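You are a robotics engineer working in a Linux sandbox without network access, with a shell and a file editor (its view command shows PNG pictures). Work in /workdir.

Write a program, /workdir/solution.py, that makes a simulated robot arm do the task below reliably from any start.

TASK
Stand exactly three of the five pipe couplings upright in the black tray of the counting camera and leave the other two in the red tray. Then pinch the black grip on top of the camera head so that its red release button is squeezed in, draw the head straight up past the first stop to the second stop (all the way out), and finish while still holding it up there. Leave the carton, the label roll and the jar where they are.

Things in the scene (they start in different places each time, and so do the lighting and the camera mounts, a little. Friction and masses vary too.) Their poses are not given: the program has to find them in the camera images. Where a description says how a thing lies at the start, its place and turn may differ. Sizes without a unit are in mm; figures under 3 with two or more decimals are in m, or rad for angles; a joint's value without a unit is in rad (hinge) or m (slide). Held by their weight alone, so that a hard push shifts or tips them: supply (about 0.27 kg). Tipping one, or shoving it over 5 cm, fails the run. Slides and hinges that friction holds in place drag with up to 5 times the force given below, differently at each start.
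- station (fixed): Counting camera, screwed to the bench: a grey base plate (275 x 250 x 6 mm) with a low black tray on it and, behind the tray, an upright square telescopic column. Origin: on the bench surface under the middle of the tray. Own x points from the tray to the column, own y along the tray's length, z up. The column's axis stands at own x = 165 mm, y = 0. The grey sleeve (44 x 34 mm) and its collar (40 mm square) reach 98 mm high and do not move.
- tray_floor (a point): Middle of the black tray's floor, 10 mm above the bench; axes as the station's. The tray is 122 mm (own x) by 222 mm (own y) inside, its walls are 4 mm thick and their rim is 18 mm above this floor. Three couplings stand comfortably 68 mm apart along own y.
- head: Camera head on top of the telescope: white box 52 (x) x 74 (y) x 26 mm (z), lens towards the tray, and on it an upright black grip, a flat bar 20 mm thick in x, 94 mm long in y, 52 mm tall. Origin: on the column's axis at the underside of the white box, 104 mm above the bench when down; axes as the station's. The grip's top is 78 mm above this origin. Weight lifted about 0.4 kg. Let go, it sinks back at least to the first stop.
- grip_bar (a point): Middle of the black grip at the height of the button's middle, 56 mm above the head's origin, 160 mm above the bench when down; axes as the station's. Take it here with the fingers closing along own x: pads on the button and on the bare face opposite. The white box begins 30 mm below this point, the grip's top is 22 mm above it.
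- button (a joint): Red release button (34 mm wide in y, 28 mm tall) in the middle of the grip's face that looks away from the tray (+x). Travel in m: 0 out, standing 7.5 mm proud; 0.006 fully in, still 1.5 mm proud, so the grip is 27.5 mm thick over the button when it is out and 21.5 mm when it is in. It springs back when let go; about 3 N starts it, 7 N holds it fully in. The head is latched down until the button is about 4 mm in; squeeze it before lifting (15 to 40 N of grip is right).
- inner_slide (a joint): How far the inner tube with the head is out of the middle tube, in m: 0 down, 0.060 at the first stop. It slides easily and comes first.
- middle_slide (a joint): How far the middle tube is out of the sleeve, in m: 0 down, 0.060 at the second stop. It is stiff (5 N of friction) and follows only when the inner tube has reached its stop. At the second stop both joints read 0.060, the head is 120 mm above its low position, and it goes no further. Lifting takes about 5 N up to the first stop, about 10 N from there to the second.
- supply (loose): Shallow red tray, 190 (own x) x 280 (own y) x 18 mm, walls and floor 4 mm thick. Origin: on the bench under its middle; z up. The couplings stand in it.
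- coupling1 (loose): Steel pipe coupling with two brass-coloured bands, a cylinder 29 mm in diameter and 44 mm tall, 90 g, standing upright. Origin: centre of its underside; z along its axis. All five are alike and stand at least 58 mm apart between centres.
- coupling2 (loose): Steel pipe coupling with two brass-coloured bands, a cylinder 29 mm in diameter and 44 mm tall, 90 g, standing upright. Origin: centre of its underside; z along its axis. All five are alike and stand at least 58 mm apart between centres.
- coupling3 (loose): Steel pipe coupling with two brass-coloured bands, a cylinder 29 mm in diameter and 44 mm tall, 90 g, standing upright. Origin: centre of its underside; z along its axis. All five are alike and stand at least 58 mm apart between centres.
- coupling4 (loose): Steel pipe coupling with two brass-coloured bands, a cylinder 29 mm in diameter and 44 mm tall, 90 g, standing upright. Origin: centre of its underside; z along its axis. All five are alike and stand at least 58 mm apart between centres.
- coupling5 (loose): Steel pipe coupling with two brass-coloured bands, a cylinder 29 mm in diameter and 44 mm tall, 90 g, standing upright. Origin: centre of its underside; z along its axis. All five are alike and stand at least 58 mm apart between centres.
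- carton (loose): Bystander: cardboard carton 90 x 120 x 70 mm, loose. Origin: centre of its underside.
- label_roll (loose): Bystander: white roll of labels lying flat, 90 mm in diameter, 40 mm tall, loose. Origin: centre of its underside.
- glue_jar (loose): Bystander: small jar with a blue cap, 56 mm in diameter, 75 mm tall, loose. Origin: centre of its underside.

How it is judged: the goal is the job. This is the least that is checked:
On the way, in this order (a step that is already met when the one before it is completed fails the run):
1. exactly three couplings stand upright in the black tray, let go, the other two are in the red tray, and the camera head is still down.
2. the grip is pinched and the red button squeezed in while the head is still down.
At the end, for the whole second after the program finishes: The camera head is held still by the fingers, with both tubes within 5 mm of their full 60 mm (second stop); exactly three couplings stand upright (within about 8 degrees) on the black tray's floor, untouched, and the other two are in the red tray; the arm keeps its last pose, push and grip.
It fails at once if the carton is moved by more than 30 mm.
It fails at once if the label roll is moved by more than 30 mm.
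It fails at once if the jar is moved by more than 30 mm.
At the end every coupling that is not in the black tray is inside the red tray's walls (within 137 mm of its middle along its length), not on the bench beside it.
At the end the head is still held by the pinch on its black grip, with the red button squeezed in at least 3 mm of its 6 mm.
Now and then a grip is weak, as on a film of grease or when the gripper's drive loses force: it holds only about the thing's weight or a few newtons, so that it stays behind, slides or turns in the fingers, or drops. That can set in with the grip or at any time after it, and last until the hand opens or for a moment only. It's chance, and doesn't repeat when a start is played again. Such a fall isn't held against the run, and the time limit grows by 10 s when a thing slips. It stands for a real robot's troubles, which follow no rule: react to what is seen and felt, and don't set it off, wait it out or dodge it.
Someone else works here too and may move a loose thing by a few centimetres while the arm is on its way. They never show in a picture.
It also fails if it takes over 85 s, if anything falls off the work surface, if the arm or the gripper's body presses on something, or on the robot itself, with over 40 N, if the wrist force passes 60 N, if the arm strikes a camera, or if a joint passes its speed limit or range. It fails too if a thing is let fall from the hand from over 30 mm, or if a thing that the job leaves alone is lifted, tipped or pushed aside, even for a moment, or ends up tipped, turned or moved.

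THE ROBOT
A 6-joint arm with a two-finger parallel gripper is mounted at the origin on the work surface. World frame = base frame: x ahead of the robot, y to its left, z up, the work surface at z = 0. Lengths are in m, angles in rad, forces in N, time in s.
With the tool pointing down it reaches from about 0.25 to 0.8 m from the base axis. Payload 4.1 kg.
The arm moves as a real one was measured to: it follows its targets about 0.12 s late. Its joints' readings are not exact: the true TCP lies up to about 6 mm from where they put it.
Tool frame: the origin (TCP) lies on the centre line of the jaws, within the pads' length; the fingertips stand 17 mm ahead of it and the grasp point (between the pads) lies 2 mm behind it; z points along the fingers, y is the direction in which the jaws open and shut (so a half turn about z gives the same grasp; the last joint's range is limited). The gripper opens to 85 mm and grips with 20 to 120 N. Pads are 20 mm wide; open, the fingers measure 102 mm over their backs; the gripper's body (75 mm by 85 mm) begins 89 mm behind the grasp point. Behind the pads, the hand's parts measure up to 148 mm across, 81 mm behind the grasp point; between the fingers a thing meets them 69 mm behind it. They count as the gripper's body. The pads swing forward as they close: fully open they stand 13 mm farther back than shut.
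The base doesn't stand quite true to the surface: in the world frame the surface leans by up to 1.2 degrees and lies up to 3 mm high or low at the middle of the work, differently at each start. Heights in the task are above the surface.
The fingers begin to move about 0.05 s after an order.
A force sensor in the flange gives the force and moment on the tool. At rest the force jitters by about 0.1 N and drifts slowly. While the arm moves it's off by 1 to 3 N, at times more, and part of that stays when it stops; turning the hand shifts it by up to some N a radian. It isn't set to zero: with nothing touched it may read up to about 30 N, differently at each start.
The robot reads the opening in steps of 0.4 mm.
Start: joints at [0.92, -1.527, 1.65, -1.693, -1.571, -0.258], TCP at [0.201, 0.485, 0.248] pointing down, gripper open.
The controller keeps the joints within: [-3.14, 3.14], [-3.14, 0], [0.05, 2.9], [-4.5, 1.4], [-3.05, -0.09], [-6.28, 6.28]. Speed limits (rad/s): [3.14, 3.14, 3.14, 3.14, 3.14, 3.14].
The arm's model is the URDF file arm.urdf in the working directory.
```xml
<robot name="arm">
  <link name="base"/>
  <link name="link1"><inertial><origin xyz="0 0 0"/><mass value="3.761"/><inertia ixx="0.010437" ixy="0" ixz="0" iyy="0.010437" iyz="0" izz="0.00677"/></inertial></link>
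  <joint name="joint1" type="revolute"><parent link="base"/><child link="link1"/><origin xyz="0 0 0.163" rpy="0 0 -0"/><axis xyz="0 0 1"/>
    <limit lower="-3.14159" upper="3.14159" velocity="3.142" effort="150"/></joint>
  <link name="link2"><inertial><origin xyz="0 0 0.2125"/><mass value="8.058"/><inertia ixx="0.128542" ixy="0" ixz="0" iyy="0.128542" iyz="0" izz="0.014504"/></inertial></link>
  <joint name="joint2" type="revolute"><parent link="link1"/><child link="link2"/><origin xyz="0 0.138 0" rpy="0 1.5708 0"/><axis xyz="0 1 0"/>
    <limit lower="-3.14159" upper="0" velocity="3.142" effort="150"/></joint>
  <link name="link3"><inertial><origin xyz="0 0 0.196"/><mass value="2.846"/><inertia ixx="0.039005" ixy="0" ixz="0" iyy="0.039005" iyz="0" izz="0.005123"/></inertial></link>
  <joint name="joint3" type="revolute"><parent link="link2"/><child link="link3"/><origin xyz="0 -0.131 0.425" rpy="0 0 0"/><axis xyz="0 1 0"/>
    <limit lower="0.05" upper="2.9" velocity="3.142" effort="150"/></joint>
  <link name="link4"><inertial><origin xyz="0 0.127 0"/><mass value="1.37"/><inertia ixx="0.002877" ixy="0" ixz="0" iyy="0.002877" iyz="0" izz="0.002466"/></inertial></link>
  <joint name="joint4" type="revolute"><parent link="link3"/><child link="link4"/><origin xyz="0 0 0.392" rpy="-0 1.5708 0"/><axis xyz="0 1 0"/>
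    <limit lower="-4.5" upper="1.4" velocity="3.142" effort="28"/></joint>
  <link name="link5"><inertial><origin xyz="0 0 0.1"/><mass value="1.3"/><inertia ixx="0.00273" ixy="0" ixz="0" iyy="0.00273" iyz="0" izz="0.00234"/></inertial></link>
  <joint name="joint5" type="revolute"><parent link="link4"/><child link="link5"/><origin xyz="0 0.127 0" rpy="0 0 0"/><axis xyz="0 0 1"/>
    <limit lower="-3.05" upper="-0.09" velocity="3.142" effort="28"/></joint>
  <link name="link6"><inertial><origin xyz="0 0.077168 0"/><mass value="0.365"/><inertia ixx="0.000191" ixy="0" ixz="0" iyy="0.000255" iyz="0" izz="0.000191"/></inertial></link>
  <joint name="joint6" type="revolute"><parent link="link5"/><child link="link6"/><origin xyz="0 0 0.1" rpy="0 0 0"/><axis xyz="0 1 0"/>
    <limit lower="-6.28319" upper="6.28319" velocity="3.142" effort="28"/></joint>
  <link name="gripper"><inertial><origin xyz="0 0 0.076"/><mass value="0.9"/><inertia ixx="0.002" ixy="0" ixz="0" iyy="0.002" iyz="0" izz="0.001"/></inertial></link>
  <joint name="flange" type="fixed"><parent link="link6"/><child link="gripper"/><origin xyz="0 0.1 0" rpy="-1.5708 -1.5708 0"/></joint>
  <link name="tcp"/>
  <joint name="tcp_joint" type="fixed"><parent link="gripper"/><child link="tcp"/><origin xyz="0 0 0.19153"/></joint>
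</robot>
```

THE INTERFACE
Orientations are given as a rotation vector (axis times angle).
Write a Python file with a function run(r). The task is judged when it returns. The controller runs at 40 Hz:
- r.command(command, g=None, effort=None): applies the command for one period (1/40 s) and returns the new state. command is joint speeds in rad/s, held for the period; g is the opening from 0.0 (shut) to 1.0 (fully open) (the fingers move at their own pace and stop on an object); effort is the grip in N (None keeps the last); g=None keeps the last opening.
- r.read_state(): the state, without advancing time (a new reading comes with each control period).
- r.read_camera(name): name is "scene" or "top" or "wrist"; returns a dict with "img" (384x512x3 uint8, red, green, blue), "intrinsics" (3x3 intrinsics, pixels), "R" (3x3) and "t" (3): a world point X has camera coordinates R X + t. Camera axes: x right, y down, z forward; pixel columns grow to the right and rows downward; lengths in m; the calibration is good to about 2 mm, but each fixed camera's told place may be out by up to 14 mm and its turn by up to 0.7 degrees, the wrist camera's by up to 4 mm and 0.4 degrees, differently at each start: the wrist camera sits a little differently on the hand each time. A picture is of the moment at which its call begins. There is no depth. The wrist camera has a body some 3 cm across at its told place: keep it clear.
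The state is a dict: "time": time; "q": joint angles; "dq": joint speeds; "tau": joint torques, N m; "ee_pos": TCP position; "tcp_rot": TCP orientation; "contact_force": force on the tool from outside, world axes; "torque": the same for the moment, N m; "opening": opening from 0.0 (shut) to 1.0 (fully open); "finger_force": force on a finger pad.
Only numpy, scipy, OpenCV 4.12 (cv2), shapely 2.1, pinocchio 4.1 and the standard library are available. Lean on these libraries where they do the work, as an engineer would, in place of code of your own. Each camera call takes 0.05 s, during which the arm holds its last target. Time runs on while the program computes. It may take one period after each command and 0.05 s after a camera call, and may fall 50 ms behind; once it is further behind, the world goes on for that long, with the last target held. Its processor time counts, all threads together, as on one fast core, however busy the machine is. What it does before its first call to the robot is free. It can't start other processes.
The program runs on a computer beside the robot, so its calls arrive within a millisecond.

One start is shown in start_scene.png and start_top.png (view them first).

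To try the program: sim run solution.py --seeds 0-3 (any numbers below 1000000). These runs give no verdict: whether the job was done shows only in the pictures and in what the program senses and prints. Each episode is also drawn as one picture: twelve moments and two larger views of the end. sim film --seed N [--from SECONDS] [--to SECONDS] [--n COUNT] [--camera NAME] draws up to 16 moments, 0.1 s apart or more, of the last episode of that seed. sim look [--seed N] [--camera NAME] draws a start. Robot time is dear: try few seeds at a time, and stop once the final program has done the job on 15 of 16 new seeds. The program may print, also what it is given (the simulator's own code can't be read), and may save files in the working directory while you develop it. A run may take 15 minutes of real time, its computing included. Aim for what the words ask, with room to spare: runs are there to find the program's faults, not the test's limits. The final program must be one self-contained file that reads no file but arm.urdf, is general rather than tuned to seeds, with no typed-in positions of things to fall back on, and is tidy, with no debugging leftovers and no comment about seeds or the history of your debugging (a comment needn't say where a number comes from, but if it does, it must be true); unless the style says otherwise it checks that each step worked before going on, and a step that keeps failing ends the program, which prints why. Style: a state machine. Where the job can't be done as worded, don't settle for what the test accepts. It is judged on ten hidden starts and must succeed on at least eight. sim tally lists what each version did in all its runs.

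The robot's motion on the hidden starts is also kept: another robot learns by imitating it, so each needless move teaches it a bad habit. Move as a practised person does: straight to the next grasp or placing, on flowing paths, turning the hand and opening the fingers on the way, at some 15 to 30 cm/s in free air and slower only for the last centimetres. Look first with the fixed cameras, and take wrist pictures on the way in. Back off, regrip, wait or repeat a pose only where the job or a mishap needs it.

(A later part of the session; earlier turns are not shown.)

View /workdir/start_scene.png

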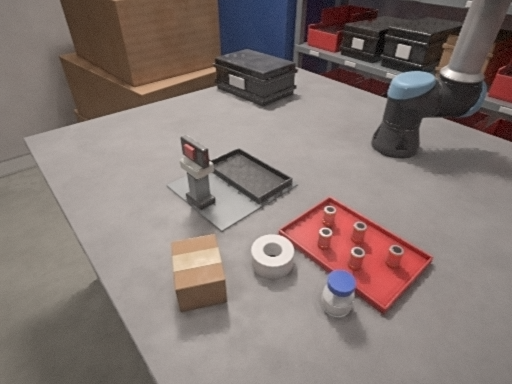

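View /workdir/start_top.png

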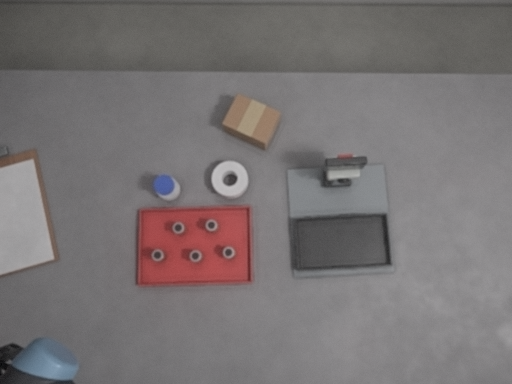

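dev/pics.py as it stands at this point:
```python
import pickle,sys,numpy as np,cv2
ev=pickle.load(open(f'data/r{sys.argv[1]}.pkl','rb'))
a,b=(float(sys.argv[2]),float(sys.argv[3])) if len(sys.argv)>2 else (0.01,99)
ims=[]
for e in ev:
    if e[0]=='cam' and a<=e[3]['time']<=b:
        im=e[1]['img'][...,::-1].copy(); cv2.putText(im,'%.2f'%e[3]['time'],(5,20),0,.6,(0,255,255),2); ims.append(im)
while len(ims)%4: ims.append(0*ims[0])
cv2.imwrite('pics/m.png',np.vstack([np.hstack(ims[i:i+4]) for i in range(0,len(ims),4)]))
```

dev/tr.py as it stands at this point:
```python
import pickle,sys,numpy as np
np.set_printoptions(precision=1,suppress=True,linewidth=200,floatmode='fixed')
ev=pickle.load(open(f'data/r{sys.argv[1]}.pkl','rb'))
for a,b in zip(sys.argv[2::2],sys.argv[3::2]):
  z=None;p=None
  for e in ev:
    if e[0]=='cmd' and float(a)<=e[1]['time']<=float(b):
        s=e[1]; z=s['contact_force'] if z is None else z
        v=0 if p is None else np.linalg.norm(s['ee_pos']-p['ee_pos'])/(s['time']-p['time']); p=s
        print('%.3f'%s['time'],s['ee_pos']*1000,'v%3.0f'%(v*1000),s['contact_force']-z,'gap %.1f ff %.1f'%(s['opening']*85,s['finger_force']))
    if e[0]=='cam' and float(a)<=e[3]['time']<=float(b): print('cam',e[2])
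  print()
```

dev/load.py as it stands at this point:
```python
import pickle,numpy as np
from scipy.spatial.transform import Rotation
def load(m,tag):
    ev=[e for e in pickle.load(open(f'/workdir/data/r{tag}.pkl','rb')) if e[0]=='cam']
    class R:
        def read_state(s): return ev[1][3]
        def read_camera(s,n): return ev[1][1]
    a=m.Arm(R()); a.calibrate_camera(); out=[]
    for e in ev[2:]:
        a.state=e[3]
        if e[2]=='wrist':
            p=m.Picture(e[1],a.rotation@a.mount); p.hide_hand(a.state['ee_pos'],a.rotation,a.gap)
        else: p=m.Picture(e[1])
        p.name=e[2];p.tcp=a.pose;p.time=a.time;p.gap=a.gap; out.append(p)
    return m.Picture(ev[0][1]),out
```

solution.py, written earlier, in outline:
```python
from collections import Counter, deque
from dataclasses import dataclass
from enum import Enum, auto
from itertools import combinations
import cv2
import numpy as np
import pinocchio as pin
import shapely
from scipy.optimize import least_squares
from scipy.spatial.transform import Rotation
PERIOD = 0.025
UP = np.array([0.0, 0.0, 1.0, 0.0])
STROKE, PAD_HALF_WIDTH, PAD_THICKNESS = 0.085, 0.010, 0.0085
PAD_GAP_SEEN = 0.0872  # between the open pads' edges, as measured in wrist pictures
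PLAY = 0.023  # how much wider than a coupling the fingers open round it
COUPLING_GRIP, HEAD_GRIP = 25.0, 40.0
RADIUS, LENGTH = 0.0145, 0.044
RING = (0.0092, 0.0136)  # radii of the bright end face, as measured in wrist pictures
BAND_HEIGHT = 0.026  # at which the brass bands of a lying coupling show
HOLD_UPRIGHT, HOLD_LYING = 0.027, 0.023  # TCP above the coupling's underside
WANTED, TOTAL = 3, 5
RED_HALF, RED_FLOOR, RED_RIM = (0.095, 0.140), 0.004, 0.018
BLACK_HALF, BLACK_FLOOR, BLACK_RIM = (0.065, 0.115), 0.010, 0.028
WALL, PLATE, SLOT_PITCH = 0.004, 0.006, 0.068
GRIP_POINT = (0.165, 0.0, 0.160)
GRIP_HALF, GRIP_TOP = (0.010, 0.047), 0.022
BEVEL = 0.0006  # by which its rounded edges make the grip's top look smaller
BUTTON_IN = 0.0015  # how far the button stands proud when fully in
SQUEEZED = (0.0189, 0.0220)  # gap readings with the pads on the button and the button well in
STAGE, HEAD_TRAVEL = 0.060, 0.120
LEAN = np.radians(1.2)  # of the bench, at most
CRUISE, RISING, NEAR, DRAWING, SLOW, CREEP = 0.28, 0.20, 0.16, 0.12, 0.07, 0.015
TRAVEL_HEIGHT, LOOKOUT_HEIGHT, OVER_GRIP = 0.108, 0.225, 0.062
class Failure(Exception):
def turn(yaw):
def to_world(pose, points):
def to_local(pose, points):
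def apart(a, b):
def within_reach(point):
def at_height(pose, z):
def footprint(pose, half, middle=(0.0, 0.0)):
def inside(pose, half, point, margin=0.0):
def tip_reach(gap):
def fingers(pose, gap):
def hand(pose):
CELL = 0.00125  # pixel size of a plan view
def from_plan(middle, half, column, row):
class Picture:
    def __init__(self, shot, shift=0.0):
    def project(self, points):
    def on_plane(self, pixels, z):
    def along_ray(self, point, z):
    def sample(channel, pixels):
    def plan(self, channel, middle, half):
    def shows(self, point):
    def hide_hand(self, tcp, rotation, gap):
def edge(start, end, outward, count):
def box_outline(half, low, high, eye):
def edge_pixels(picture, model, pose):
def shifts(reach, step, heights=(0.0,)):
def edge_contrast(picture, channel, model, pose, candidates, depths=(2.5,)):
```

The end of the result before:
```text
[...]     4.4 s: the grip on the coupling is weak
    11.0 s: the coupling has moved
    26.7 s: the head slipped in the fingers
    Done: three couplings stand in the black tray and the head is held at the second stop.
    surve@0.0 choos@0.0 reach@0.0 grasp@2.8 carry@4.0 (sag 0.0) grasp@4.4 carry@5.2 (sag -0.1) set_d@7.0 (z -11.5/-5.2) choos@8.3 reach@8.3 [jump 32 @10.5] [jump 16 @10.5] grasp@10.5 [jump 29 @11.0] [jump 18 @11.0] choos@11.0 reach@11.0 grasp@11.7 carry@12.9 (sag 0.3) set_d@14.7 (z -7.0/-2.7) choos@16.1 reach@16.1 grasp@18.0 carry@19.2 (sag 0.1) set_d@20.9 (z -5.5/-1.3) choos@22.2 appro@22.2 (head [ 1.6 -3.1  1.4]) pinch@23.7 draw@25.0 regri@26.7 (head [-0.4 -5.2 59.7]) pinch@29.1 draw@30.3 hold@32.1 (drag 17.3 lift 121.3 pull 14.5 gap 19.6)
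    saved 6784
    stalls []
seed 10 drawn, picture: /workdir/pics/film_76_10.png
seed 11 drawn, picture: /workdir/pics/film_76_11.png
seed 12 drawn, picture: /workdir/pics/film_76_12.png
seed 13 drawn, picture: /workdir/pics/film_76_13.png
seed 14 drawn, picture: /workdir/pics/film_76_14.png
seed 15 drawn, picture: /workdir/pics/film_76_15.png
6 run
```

```bash
cd /workdir; python3 dev/pics.py 3013 5 12; cp pics/m.png pics/m1.png; python3 dev/tr.py 3013 8.3 8.9 | awk 'NR%2'; python3 dev/tr.py 8442 30.5 32.2 | awk 'NR%3==0'; python3 dev/pics.py 9900 16 33
```

View /workdir/pics/m1.png

View /workdir/pics/m.png

```text
8.317 [511.7 235.9  57.1] v  0 [0.0 0.0 0.0] gap 61.0 ff 0.0
8.367 [511.8 236.0  56.8] v  4 [ 0.1 -0.0  0.1] gap 53.6 ff 0.0
8.417 [511.8 236.0  56.7] v  2 [-0.1  0.0  0.1] gap 46.2 ff 0.0
8.467 [511.8 236.0  56.7] v  1 [0.0 0.4 0.2] gap 38.9 ff 0.0
8.517 [511.8 236.0  56.7] v  0 [-0.4 -0.2  0.0] gap 31.2 ff 0.0
8.567 [511.8 236.0  56.7] v  0 [-0.1  0.2  0.1] gap 23.8 ff 0.0
8.617 [511.8 236.0  56.7] v  0 [-0.2 -0.0  0.1] gap 16.5 ff 0.0
8.667 [511.8 236.0  56.7] v  0 [-0.5 -0.1 -0.1] gap 8.8 ff 0.0
8.717 [511.8 236.0  56.6] v  0 [-0.1  0.4  0.0] gap 1.4 ff 0.0
8.767 [511.8 236.0  56.7] v  0 [-0.1  0.3  0.0] gap 0.0 ff 0.0
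8.817 [511.8 236.0  56.7] v  0 [-0.1  0.4 -0.1] gap 0.0 ff 0.0
8.867 [511.8 236.0  56.7] v  0 [-0.3  0.2  0.2] gap 2.5 ff 0.0

30.558 [ 424.1 -102.1   82.7] v153 [ 0.9 -0.6  0.7] gap 26.3 ff 25.3
30.633 [ 424.0 -102.0   71.8] v141 [0.8 0.2 0.6] gap 26.3 ff 25.3
30.708 [ 423.9 -102.0   62.6] v112 [-0.0 -0.9  0.8] gap 26.3 ff 25.3
30.783 [ 423.8 -102.0   55.7] v 80 [-0.2 -1.2  0.3] gap 26.3 ff 25.3
30.858 [ 423.8 -101.9   51.1] v 52 [-0.1 -0.7 -0.0] gap 26.3 ff 25.3
30.933 [ 423.9 -102.0   48.4] v 31 [ 0.1 -0.6  0.7] gap 26.3 ff 25.3
31.008 [ 423.9 -102.0   46.6] v 21 [ 0.2 -0.2  0.8] gap 26.3 ff 25.3
31.083 [ 423.9 -102.0   45.3] v 17 [ 0.5 -0.9  0.8] gap 26.3 ff 25.3
31.158 [ 423.9 -102.0   44.1] v 16 [ 0.1 -0.4  1.4] gap 26.3 ff 25.3
31.233 [ 423.9 -102.0   43.0] v 15 [ 0.2 -0.7  1.0] gap 26.3 ff 25.3
31.308 [ 424.0 -102.0   42.0] v 13 [-0.7 -0.2  4.8] gap 26.3 ff 26.1
31.383 [ 424.0 -102.1   40.9] v 15 [-0.8 -0.0  5.3] gap 26.3 ff 26.8
31.458 [ 424.0 -102.1   39.8] v 15 [-0.9 -0.5  5.1] gap 26.3 ff 27.5
31.533 [ 424.0 -102.1   38.7] v 15 [-1.0 -0.5  5.1] gap 26.3 ff 28.2
31.608 [ 424.0 -102.1   37.5] v 15 [-1.1 -0.6  5.2] gap 26.3 ff 29.0
31.683 [ 424.0 -102.1   36.4] v 15 [-1.0 -0.4  5.5] gap 26.3 ff 29.8
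31.758 [ 424.0 -102.1   35.3] v 15 [-0.9 -0.7  5.3] gap 26.3 ff 30.6
31.833 [ 424.0 -102.1   34.2] v 15 [-1.2 -0.2  5.3] gap 26.3 ff 31.4
31.908 [ 424.0 -102.1   33.1] v 15 [-1.4 -0.3  6.0] gap 26.3 ff 32.3
31.983 [ 424.2 -102.2   32.2] v 10 [-4.9  2.3 27.0] gap 26.3 ff 34.6
32.083 [ 424.1 -102.1   32.1] v  5 [ 0.2 -0.6  1.9] gap 36.1 ff 0.0
32.158 [ 424.0 -102.1   32.2] v  2 [ 0.6 -0.2  2.1] gap 47.3 ff 0.0
```

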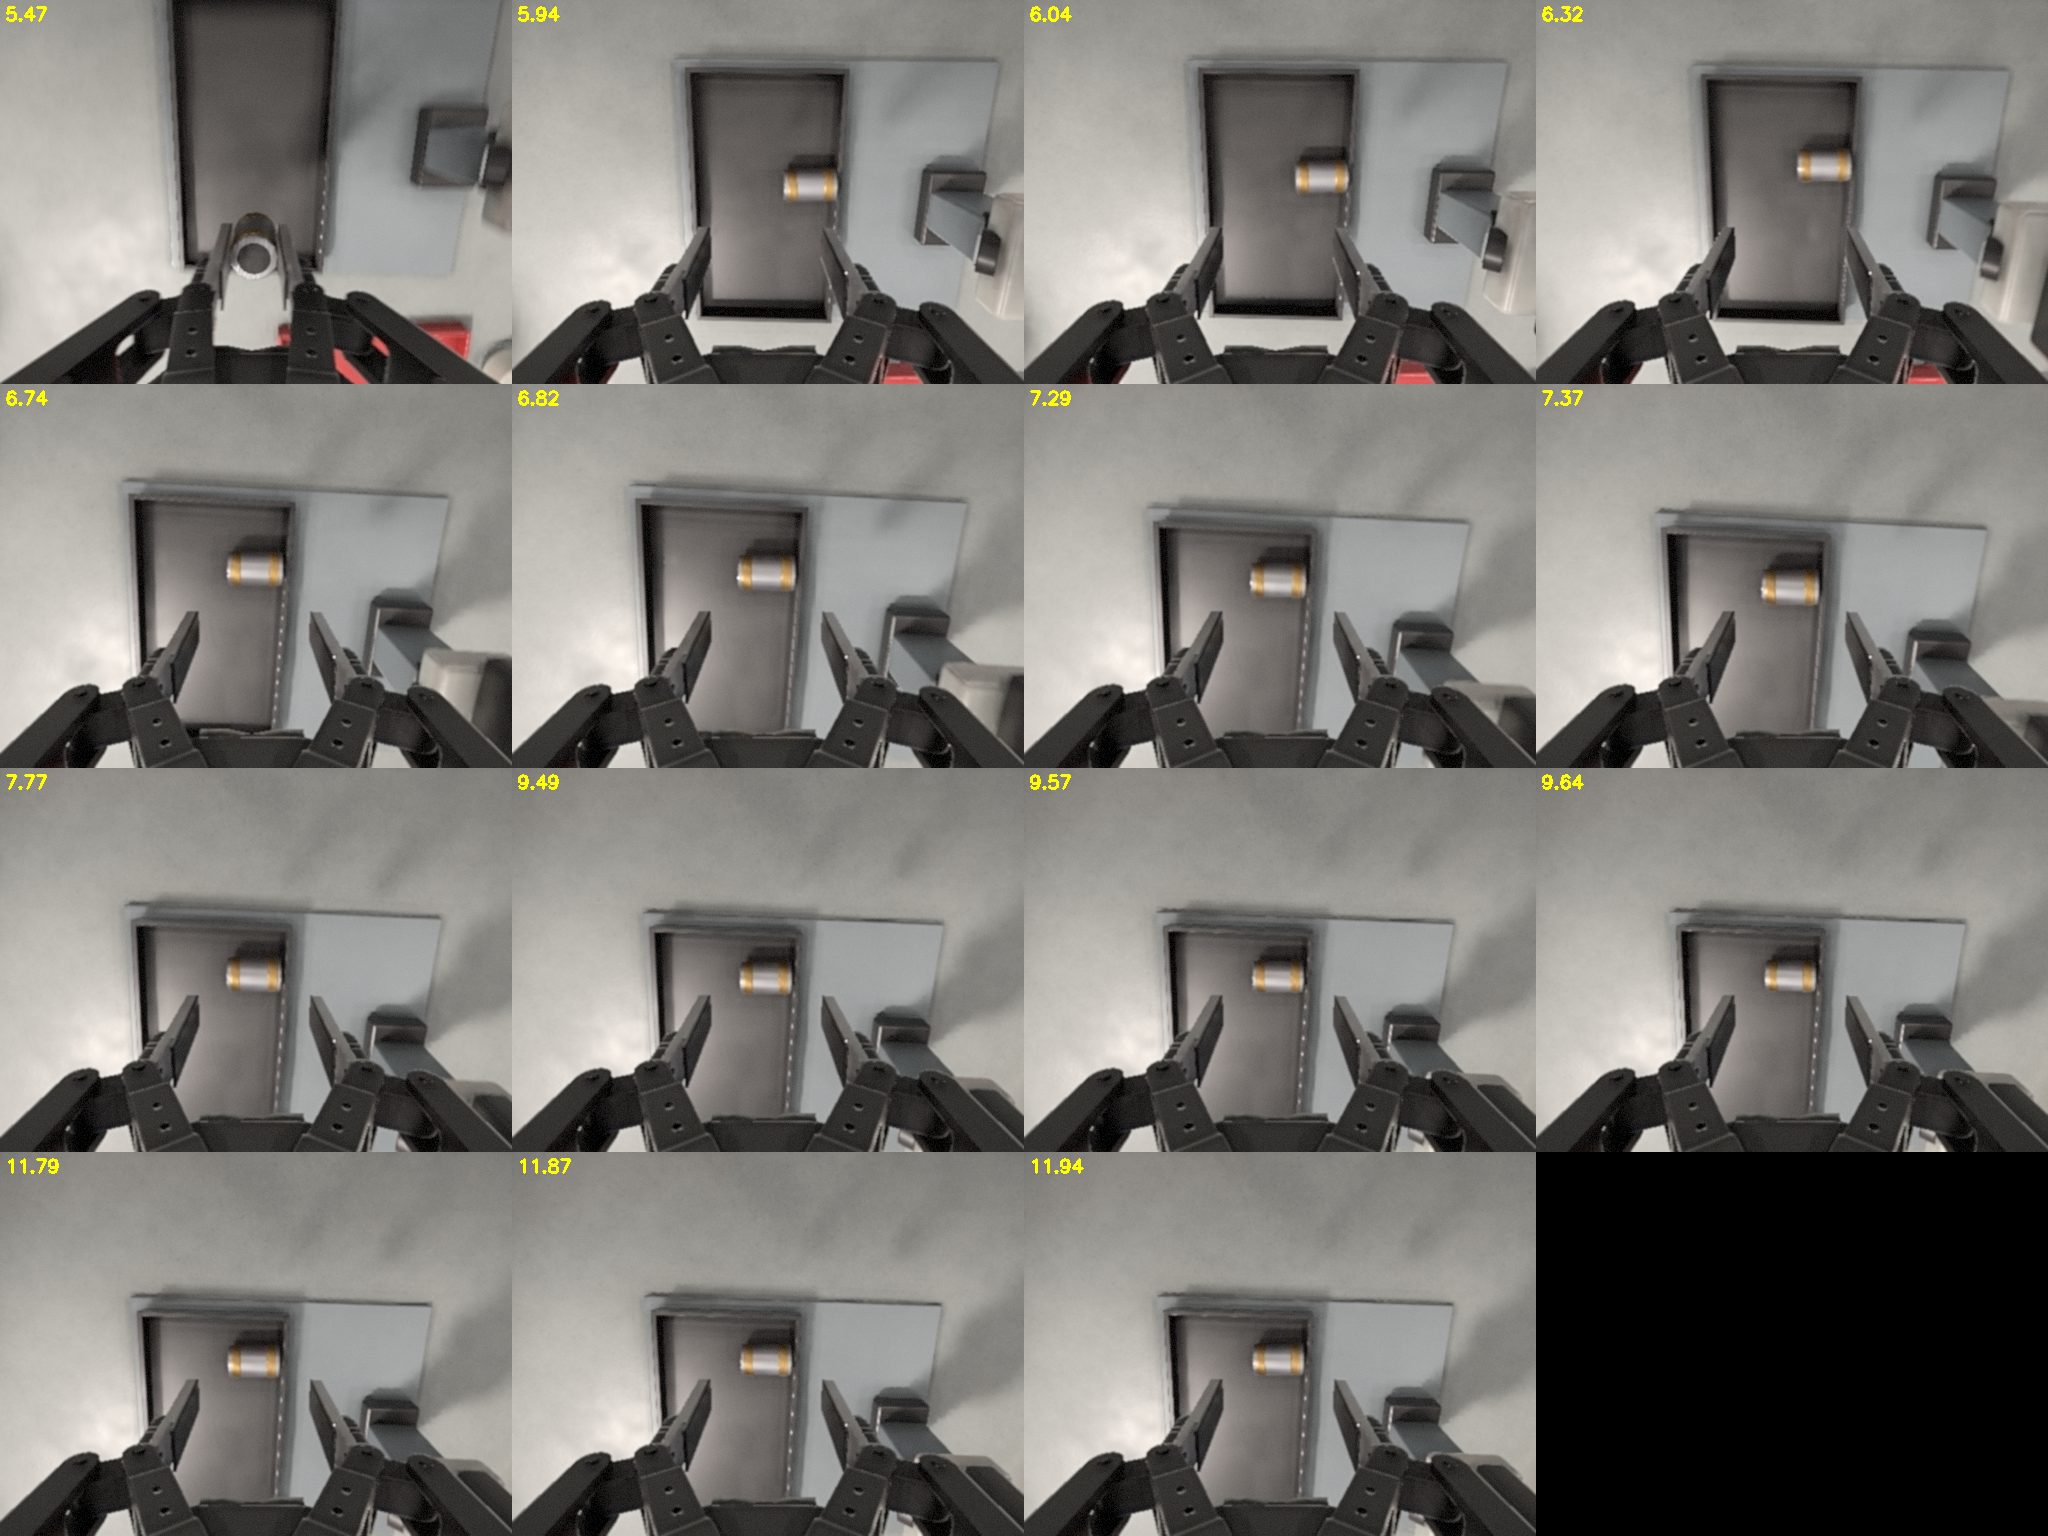

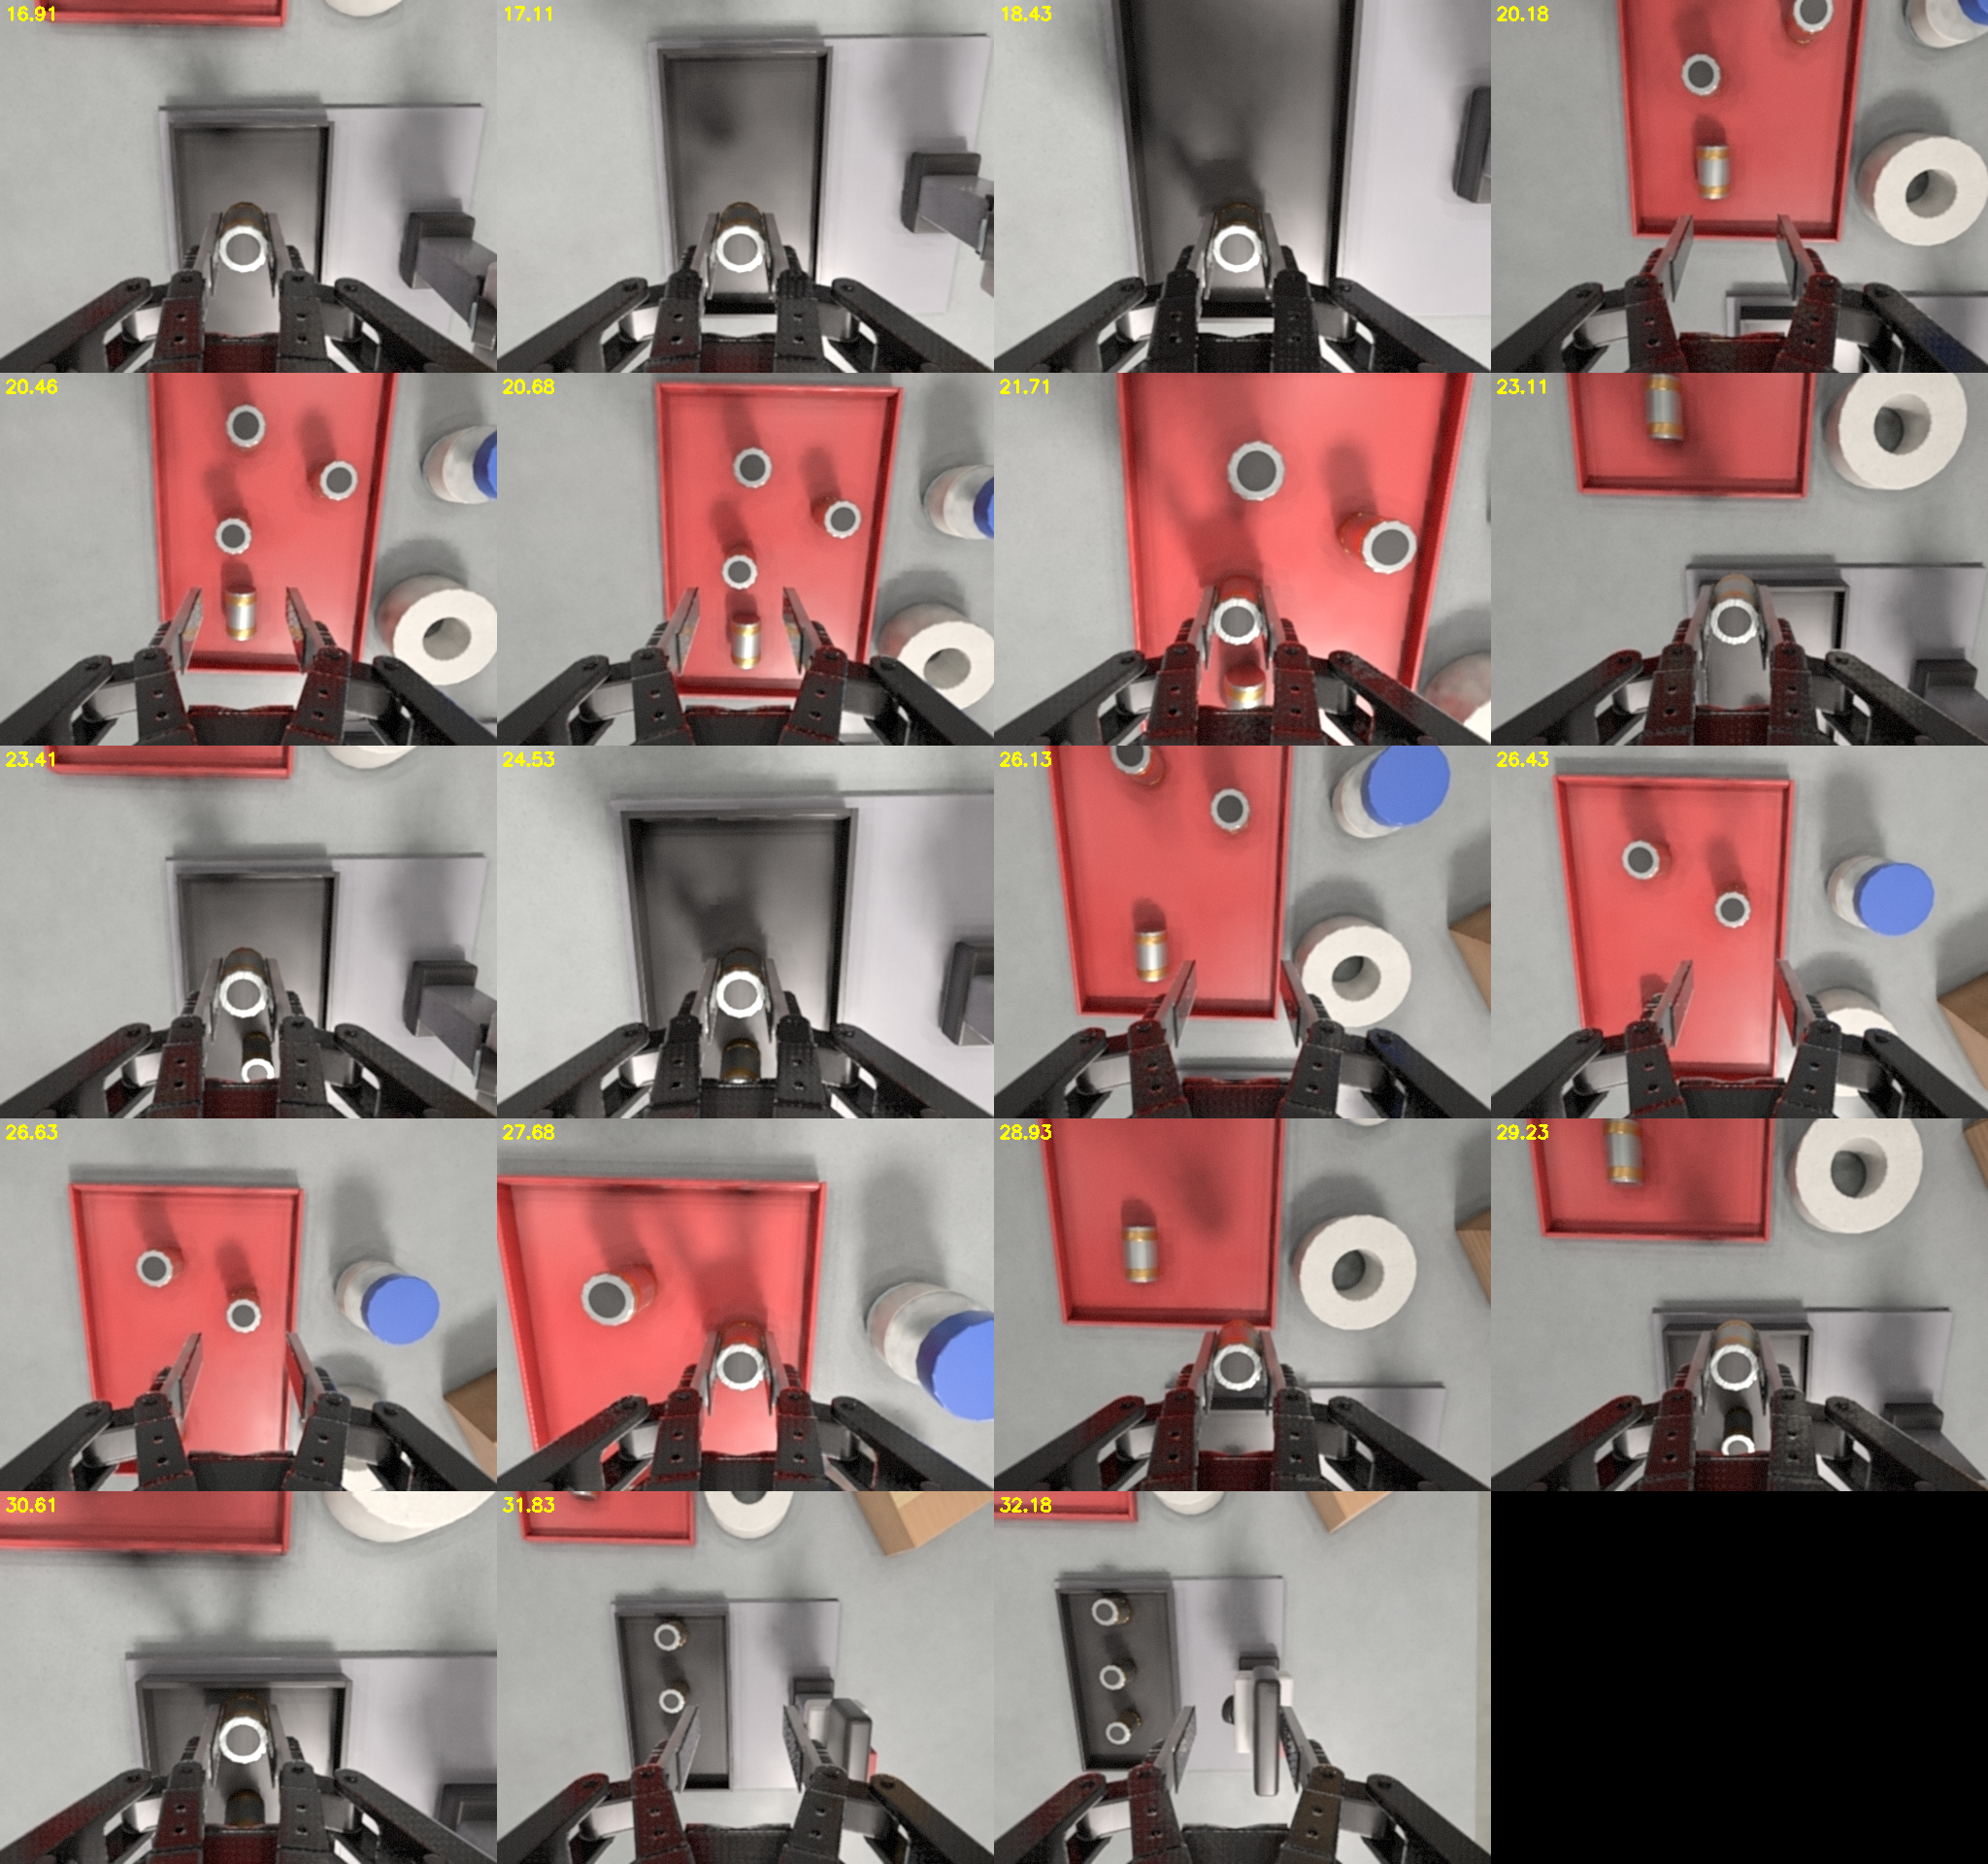

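```bash
cd /workdir; cat > dev/t10.py <<'E'
import sys,glob,re; sys.path.insert(0,'dev'); sys.path.insert(0,'.')
import solution as m, numpy as np, pickle
from load import load
np.set_printoptions(precision=0,suppress=True,linewidth=200)
def plate_score(p,pose,c):
    model=np.concatenate([m.edge((.075,s*.125,.006),(.2,s*.125,.006),(0,s,0),14) for s in(-1,1)]+[m.edge((.2,s*.04,.006),(.2,s*.125,.006),(1,0,0),8) for s in(-1,1)])
    _, n = m.edge_pixels(p, model, pose); at=p.project(m.to_world(pose, model[:, 0]) + c[:, None])
    v=np.array([p.sample(p.light,at+k*n) for k in(-3,0,3)])
    return np.mean(np.minimum(np.ptp(v,axis=0),.15)*p.sample(p.clear,at+5*n)*p.sample(p.clear,at-5*n),1)
for f in sorted(glob.glob('data/r*.pkl')):
    tag=f[6:10]; top,P=load(m,tag); ev=[e[1] for e in pickle.load(open(f,'rb')) if e[0]=='cmd']
    pin=[s for s in ev if .22<s['opening']<.245 and s['finger_force']>30]
    if not pin: continue
    s=pin[3]; x=m.Rotation.from_rotvec(s['tcp_rot']).as_matrix()[:,0]; true=np.r_[s['ee_pos'],np.arctan2(x[1],x[0])-np.pi/2]; true[:3]=m.to_world(true,(-.165,0,-.157))
    sc=m.Scene(top); E=lambda q:(m.to_local(true,q[:3])*1e3)[:2]
    o=[]
    for p in P[:3]: sc.look_at_red(p)
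    prior=sc.station; o=['prior',E(prior),'yaw %.1f'%np.degrees(prior[3]-true[3]),'|']; tot=0; c=sc.STATION_SHIFTS; o2=['| plate']
    start=m.at_height(sc.station_by_top,prior[2])
    for p in P:
        if p.name=='wrist' and .024<p.gap<.03 and p.tcp[2]>.08 and m.inside(sc.station,m.BLACK_HALF,p.tcp[:3]):
            sc.locate_station(p); o.append(E(sc.station)); tot=tot+plate_score(p,start,c)
            o2.append(E(start[:3]+c[np.argmax(sc.station_score+1.5*tot)]))
    print(tag,*o,*o2)
E
python3 dev/t10.py
```

```text
0531 prior [1. 6.] yaw 0.0 | [1. 6.] [1. 3.] [-1. -1.] [1. 6.] [-1. -1.] | plate [0. 9.] [1. 3.] [1. 3.] [-1. -1.] [-1. -1.]
0913 prior [2. 9.] yaw -1.0 | [ 0. -0.] [-1.  3.] [ 0. -0.] [ 0. -0.] [ 0. -0.] | plate [ 0. -0.] [-1.  3.] [-4.  5.] [-1.  3.] [-4.  5.]
5526 prior [4. 0.] yaw -0.2 | [-2. -3.] [-2. -3.] [-2.  0.] [-2.  0.] | plate [1. 0.] [-2.  0.] [-2.  0.] [-2.  0.]
6196 prior [-1. -3.] yaw 0.6 | [-2. -6.] [-1.  1.] [-1.  1.] [-1.  1.] | plate [-3. -3.] [-3. -3.] [-3. -3.] [-3. -3.]
6581 prior [-3.  6.] yaw 0.1 | [-0.  1.] [-0.  1.] [-0.  1.] [-0.  1.] [-0.  1.] | plate [-0.  1.] [-0.  1.] [-0.  1.] [-0.  1.] [-0.  1.]
6784 prior [-5.  3.] yaw -0.5 | [-2.  5.] [-2. 20.] [-2.  5.] [-2.  5.] [-2.  5.] | plate [-3. 10.] [-3. 10.] [-3. 10.] [-2.  5.] [-2.  5.]
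6915 prior [ 5. -6.] yaw 0.3 | [-2.  9.] [-3.  3.] [-3.  3.] [-2.  9.] [-2.  9.] | plate [-4.  0.] [-4.  0.] [-4.  0.] [-4.  0.] [-4.  0.]
7292 prior [3. 2.] yaw -0.9 | [2. 5.] [-0.  1.] [ 0. -1.] [-0.  1.] | plate [2. 5.] [-3.  1.] [-3.  1.] [-3.  1.]
8047 prior [-1.  1.] yaw -0.1 | [-1.  1.] [ 5. 18.] [6. 3.] [6. 3.] | plate [-1.  1.] [6. 3.] [6. 3.] [6. 3.]
8442 prior [ -3. -12.] yaw 0.0 | [-3. -3.] [-3. -3.] [-3. -3.] [-3. -0.] | plate [-3. -0.] [-3. -0.] [-3. -0.] [-3. -0.]
8762 prior [-4. -1.] yaw -0.3 | [-2. -6.] [-2. -3.] [-2. -3.] [-2. -3.] | plate [-2. -3.] [-2. -3.] [-2. -3.] [-2. -3.]
9214 prior [-3.  1.] yaw 0.3 | [-1. -3.] [-3.  0.] [-3.  0.] [-3.  0.] | plate [-0. -1.] [-7. -2.] [-3.  0.] [-3.  0.]
9900 prior [1. 2.] yaw -0.8 | [ 1. 19.] [ 2. 16.] [ 2. 16.] [ 2. 16.] [ 1. 19.] | plate [1. 1.] [ 2. -2.] [ 2. -2.] [ 2. -2.] [ 2. -2.]
```

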